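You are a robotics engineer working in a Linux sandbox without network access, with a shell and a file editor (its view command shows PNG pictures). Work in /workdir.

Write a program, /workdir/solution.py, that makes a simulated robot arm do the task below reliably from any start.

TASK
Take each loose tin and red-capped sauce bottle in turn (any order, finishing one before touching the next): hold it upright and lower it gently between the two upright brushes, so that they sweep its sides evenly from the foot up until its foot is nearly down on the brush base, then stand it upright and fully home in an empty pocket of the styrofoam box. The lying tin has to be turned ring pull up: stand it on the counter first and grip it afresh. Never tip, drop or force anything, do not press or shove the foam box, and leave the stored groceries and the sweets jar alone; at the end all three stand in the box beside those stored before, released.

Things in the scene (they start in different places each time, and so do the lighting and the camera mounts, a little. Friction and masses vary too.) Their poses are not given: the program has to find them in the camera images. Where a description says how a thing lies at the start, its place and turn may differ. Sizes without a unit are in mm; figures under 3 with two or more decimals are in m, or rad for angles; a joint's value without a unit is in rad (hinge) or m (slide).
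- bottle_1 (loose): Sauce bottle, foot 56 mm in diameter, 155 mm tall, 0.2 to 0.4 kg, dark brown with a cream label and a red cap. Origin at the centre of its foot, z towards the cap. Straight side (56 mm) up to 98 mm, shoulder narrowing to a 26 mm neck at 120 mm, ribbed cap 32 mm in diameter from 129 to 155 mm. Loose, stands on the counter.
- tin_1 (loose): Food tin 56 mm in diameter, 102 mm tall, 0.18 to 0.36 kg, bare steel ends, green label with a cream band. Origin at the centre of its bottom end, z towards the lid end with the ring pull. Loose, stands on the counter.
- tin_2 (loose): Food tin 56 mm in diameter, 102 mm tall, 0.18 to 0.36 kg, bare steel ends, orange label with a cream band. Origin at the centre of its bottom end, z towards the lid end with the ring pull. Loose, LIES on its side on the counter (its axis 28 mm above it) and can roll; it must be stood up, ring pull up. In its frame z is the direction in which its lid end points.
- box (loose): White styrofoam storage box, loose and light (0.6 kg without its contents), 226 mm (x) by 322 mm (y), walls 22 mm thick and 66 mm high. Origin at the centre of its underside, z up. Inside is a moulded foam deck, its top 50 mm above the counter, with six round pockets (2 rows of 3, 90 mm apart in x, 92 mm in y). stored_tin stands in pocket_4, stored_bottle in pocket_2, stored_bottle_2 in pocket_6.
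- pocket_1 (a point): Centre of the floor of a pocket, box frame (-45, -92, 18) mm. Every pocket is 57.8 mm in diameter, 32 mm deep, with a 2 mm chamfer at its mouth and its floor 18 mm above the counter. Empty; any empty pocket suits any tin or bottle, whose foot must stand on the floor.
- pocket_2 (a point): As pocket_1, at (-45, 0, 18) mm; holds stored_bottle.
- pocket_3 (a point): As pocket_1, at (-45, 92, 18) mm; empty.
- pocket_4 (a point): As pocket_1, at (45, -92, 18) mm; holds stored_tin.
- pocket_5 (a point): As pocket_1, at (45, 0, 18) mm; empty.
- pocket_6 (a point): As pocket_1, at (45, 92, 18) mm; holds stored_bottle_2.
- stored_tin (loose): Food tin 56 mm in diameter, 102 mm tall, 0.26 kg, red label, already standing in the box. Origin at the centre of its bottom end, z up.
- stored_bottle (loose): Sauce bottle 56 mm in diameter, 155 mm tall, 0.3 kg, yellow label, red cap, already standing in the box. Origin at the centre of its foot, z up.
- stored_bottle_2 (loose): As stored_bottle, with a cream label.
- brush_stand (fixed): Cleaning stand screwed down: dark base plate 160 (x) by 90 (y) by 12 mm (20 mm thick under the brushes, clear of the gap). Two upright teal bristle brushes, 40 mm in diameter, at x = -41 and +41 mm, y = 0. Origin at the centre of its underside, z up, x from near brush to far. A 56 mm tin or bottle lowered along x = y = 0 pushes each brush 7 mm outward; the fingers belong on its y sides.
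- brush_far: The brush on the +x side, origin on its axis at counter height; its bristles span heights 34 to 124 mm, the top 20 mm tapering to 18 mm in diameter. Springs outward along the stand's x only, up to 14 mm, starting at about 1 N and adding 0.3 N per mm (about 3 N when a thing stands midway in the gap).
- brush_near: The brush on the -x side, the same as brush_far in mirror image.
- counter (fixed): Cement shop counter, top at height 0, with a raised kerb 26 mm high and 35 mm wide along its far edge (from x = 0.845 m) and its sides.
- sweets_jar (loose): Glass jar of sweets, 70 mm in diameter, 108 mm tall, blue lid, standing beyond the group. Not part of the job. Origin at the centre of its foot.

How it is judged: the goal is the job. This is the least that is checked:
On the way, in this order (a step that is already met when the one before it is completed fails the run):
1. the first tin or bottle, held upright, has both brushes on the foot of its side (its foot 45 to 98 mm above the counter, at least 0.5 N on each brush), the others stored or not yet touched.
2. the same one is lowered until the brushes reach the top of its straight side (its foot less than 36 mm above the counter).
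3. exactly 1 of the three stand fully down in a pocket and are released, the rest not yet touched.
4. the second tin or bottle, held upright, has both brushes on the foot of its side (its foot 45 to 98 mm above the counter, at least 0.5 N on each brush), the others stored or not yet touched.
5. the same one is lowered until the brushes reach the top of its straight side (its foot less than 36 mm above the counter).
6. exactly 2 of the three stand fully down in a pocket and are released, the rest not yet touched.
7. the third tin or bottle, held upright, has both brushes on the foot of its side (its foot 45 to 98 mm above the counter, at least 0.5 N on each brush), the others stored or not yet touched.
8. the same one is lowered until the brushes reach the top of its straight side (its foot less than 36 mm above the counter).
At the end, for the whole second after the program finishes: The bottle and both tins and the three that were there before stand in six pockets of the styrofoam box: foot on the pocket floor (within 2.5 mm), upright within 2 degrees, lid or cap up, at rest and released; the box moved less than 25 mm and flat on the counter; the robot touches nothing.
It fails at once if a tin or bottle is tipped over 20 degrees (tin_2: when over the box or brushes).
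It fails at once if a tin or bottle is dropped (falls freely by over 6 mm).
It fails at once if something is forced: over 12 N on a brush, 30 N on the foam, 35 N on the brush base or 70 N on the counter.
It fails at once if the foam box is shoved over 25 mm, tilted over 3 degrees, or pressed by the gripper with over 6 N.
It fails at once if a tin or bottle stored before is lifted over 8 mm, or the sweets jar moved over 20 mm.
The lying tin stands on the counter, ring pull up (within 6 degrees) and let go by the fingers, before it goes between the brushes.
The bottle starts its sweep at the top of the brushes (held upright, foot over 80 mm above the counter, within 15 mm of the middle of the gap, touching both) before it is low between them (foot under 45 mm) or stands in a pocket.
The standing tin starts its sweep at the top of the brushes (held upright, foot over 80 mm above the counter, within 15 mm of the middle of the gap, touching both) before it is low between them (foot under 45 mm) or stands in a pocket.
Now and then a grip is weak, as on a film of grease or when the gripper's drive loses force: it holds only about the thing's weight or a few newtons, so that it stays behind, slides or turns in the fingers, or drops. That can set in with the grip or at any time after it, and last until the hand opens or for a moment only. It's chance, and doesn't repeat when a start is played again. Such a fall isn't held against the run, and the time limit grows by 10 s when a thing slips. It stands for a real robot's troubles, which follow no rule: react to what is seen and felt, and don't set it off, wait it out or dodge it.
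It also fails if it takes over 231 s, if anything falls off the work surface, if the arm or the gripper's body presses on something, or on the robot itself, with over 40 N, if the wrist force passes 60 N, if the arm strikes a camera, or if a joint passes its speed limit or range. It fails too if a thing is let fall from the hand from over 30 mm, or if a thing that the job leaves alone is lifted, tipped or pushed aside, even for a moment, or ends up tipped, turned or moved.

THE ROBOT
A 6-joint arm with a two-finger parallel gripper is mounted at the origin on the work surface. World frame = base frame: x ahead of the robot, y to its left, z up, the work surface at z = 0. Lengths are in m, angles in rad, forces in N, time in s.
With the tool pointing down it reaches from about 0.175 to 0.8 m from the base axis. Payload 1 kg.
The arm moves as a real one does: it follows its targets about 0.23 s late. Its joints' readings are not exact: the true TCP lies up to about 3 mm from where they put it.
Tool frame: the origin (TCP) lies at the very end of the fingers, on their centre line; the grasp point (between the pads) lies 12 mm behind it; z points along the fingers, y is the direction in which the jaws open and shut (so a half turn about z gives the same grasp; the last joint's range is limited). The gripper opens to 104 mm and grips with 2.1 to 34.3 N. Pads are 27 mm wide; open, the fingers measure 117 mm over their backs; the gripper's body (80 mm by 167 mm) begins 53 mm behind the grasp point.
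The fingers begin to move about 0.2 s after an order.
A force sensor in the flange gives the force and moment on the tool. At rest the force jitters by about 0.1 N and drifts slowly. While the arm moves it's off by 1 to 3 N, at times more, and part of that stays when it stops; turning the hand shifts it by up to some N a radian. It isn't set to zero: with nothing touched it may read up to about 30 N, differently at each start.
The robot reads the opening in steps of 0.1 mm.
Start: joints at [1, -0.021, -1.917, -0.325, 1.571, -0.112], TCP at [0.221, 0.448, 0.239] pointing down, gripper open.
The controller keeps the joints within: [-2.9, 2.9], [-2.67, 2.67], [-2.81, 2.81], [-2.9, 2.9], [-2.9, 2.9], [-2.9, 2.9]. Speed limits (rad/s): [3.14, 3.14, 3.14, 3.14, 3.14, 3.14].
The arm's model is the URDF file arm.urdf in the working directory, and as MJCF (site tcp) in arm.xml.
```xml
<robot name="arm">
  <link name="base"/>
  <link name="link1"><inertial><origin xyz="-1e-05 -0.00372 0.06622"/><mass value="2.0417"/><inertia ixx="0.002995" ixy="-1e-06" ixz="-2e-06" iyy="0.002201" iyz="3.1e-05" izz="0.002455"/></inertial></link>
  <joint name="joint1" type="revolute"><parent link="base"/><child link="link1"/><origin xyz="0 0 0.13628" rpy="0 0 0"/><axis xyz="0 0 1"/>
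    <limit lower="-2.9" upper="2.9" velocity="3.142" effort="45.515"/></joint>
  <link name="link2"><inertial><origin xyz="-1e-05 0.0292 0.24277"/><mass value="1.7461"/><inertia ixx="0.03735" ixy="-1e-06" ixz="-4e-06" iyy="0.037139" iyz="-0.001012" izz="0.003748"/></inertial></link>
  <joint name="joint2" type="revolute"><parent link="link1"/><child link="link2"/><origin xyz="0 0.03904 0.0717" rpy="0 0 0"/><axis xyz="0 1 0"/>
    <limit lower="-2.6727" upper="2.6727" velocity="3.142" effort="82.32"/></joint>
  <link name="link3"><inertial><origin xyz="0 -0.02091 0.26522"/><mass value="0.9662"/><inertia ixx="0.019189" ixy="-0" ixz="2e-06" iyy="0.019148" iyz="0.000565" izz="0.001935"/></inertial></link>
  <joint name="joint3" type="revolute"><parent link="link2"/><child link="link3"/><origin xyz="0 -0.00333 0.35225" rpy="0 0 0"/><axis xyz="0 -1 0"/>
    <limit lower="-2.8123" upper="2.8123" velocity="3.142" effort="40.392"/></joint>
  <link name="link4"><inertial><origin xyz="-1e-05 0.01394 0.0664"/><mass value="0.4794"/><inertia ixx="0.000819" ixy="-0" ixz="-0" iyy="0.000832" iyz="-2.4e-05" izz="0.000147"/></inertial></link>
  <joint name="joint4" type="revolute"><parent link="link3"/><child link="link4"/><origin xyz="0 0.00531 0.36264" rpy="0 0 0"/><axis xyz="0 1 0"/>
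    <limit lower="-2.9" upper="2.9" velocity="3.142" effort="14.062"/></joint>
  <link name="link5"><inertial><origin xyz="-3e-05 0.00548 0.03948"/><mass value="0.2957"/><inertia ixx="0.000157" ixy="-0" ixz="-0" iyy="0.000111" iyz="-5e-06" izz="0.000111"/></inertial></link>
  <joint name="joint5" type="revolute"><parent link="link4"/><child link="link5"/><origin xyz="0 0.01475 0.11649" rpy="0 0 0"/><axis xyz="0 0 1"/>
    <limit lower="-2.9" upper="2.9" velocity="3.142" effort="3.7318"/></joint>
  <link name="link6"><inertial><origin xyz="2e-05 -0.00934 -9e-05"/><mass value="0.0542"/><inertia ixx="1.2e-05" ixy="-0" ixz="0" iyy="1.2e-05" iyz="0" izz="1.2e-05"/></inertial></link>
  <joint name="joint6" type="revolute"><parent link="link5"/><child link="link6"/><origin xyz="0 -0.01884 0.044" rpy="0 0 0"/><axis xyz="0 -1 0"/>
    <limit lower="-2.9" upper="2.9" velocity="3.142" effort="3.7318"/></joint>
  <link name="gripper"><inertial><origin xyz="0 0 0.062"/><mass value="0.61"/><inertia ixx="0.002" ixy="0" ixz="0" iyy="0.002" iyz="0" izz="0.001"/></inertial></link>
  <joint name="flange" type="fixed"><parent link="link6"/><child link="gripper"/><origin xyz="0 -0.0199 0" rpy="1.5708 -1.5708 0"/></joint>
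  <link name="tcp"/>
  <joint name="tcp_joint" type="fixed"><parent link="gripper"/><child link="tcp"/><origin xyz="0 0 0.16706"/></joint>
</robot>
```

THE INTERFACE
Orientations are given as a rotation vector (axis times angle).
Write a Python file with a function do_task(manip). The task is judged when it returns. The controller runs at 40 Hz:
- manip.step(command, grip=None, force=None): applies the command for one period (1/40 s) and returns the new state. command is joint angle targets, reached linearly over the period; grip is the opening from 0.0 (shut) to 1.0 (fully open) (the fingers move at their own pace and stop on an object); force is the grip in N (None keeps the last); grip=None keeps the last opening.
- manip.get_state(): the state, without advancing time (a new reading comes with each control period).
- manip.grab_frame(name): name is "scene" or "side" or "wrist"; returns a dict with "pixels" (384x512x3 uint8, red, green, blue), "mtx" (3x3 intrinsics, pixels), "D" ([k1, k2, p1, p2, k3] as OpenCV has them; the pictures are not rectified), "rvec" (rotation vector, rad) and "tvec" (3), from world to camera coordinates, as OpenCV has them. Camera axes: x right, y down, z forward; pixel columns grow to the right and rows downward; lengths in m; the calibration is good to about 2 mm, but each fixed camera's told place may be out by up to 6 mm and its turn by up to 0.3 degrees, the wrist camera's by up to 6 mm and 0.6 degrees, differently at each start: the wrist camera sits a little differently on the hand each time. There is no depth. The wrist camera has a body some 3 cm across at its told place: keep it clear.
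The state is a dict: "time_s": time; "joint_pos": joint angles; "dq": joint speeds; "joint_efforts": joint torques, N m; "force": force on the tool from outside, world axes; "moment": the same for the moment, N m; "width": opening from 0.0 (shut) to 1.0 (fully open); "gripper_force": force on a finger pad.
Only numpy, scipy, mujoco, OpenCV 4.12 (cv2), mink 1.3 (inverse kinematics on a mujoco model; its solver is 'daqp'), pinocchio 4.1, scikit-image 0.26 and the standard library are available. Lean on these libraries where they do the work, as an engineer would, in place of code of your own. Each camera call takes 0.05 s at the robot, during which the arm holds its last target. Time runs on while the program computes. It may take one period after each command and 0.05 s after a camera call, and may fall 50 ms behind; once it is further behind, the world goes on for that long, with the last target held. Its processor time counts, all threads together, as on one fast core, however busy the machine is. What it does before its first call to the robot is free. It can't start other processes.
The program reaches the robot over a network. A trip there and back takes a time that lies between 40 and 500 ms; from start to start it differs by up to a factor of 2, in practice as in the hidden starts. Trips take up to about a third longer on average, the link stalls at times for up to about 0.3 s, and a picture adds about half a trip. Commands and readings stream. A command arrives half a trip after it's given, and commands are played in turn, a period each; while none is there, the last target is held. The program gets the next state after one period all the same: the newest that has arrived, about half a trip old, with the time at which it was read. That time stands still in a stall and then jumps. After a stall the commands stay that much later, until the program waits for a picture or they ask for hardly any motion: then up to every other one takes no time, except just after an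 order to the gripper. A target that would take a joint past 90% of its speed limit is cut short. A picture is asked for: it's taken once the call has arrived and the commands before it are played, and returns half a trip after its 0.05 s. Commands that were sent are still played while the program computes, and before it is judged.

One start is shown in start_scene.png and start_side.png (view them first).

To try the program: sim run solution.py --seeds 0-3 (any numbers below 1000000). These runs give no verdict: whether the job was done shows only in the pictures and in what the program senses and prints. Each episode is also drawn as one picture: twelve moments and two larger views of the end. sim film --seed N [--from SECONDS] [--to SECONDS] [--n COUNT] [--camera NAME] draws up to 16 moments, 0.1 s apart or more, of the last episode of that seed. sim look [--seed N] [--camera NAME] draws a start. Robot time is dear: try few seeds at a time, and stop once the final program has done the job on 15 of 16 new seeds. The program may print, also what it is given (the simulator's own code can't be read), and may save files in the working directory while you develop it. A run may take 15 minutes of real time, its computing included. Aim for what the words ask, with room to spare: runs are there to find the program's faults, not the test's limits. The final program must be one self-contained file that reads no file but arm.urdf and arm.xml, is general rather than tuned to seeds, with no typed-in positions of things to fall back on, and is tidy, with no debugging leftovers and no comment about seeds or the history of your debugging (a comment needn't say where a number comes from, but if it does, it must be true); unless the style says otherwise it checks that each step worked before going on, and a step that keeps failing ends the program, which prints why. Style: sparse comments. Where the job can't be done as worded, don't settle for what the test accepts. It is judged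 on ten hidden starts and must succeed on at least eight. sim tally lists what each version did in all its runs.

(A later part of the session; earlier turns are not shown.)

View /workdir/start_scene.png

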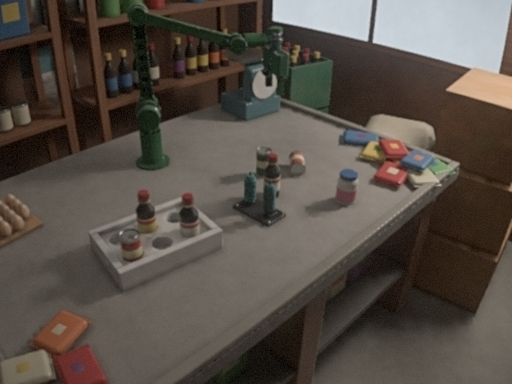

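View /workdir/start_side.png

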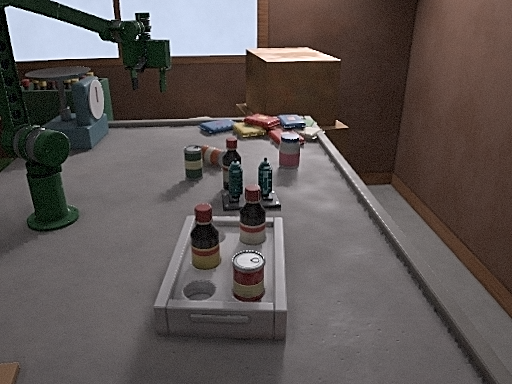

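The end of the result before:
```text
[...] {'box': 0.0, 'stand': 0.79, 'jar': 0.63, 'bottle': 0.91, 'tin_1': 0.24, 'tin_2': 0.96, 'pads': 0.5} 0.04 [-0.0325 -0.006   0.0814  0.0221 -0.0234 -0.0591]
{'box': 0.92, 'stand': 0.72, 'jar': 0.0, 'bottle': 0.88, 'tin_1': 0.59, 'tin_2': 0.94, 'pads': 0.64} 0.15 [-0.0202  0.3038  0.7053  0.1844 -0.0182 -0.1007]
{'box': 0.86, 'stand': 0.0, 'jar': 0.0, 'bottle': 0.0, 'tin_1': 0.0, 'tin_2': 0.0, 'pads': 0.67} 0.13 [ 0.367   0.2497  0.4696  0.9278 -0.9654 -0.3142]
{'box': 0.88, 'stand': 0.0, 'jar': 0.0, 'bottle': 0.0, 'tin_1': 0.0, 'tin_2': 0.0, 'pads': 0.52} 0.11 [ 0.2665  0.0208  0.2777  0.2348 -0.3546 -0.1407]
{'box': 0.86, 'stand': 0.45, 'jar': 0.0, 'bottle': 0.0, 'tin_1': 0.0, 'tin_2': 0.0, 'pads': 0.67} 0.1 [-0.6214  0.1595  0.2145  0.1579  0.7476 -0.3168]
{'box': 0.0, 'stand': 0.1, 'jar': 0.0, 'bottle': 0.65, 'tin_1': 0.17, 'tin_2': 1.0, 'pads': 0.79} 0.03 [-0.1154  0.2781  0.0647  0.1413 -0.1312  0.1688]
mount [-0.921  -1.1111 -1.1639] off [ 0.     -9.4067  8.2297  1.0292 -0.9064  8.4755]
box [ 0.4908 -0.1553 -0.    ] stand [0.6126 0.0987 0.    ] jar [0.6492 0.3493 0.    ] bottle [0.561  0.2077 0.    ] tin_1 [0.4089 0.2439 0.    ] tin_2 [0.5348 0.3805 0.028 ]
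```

View /workdir/pics/o_0.png

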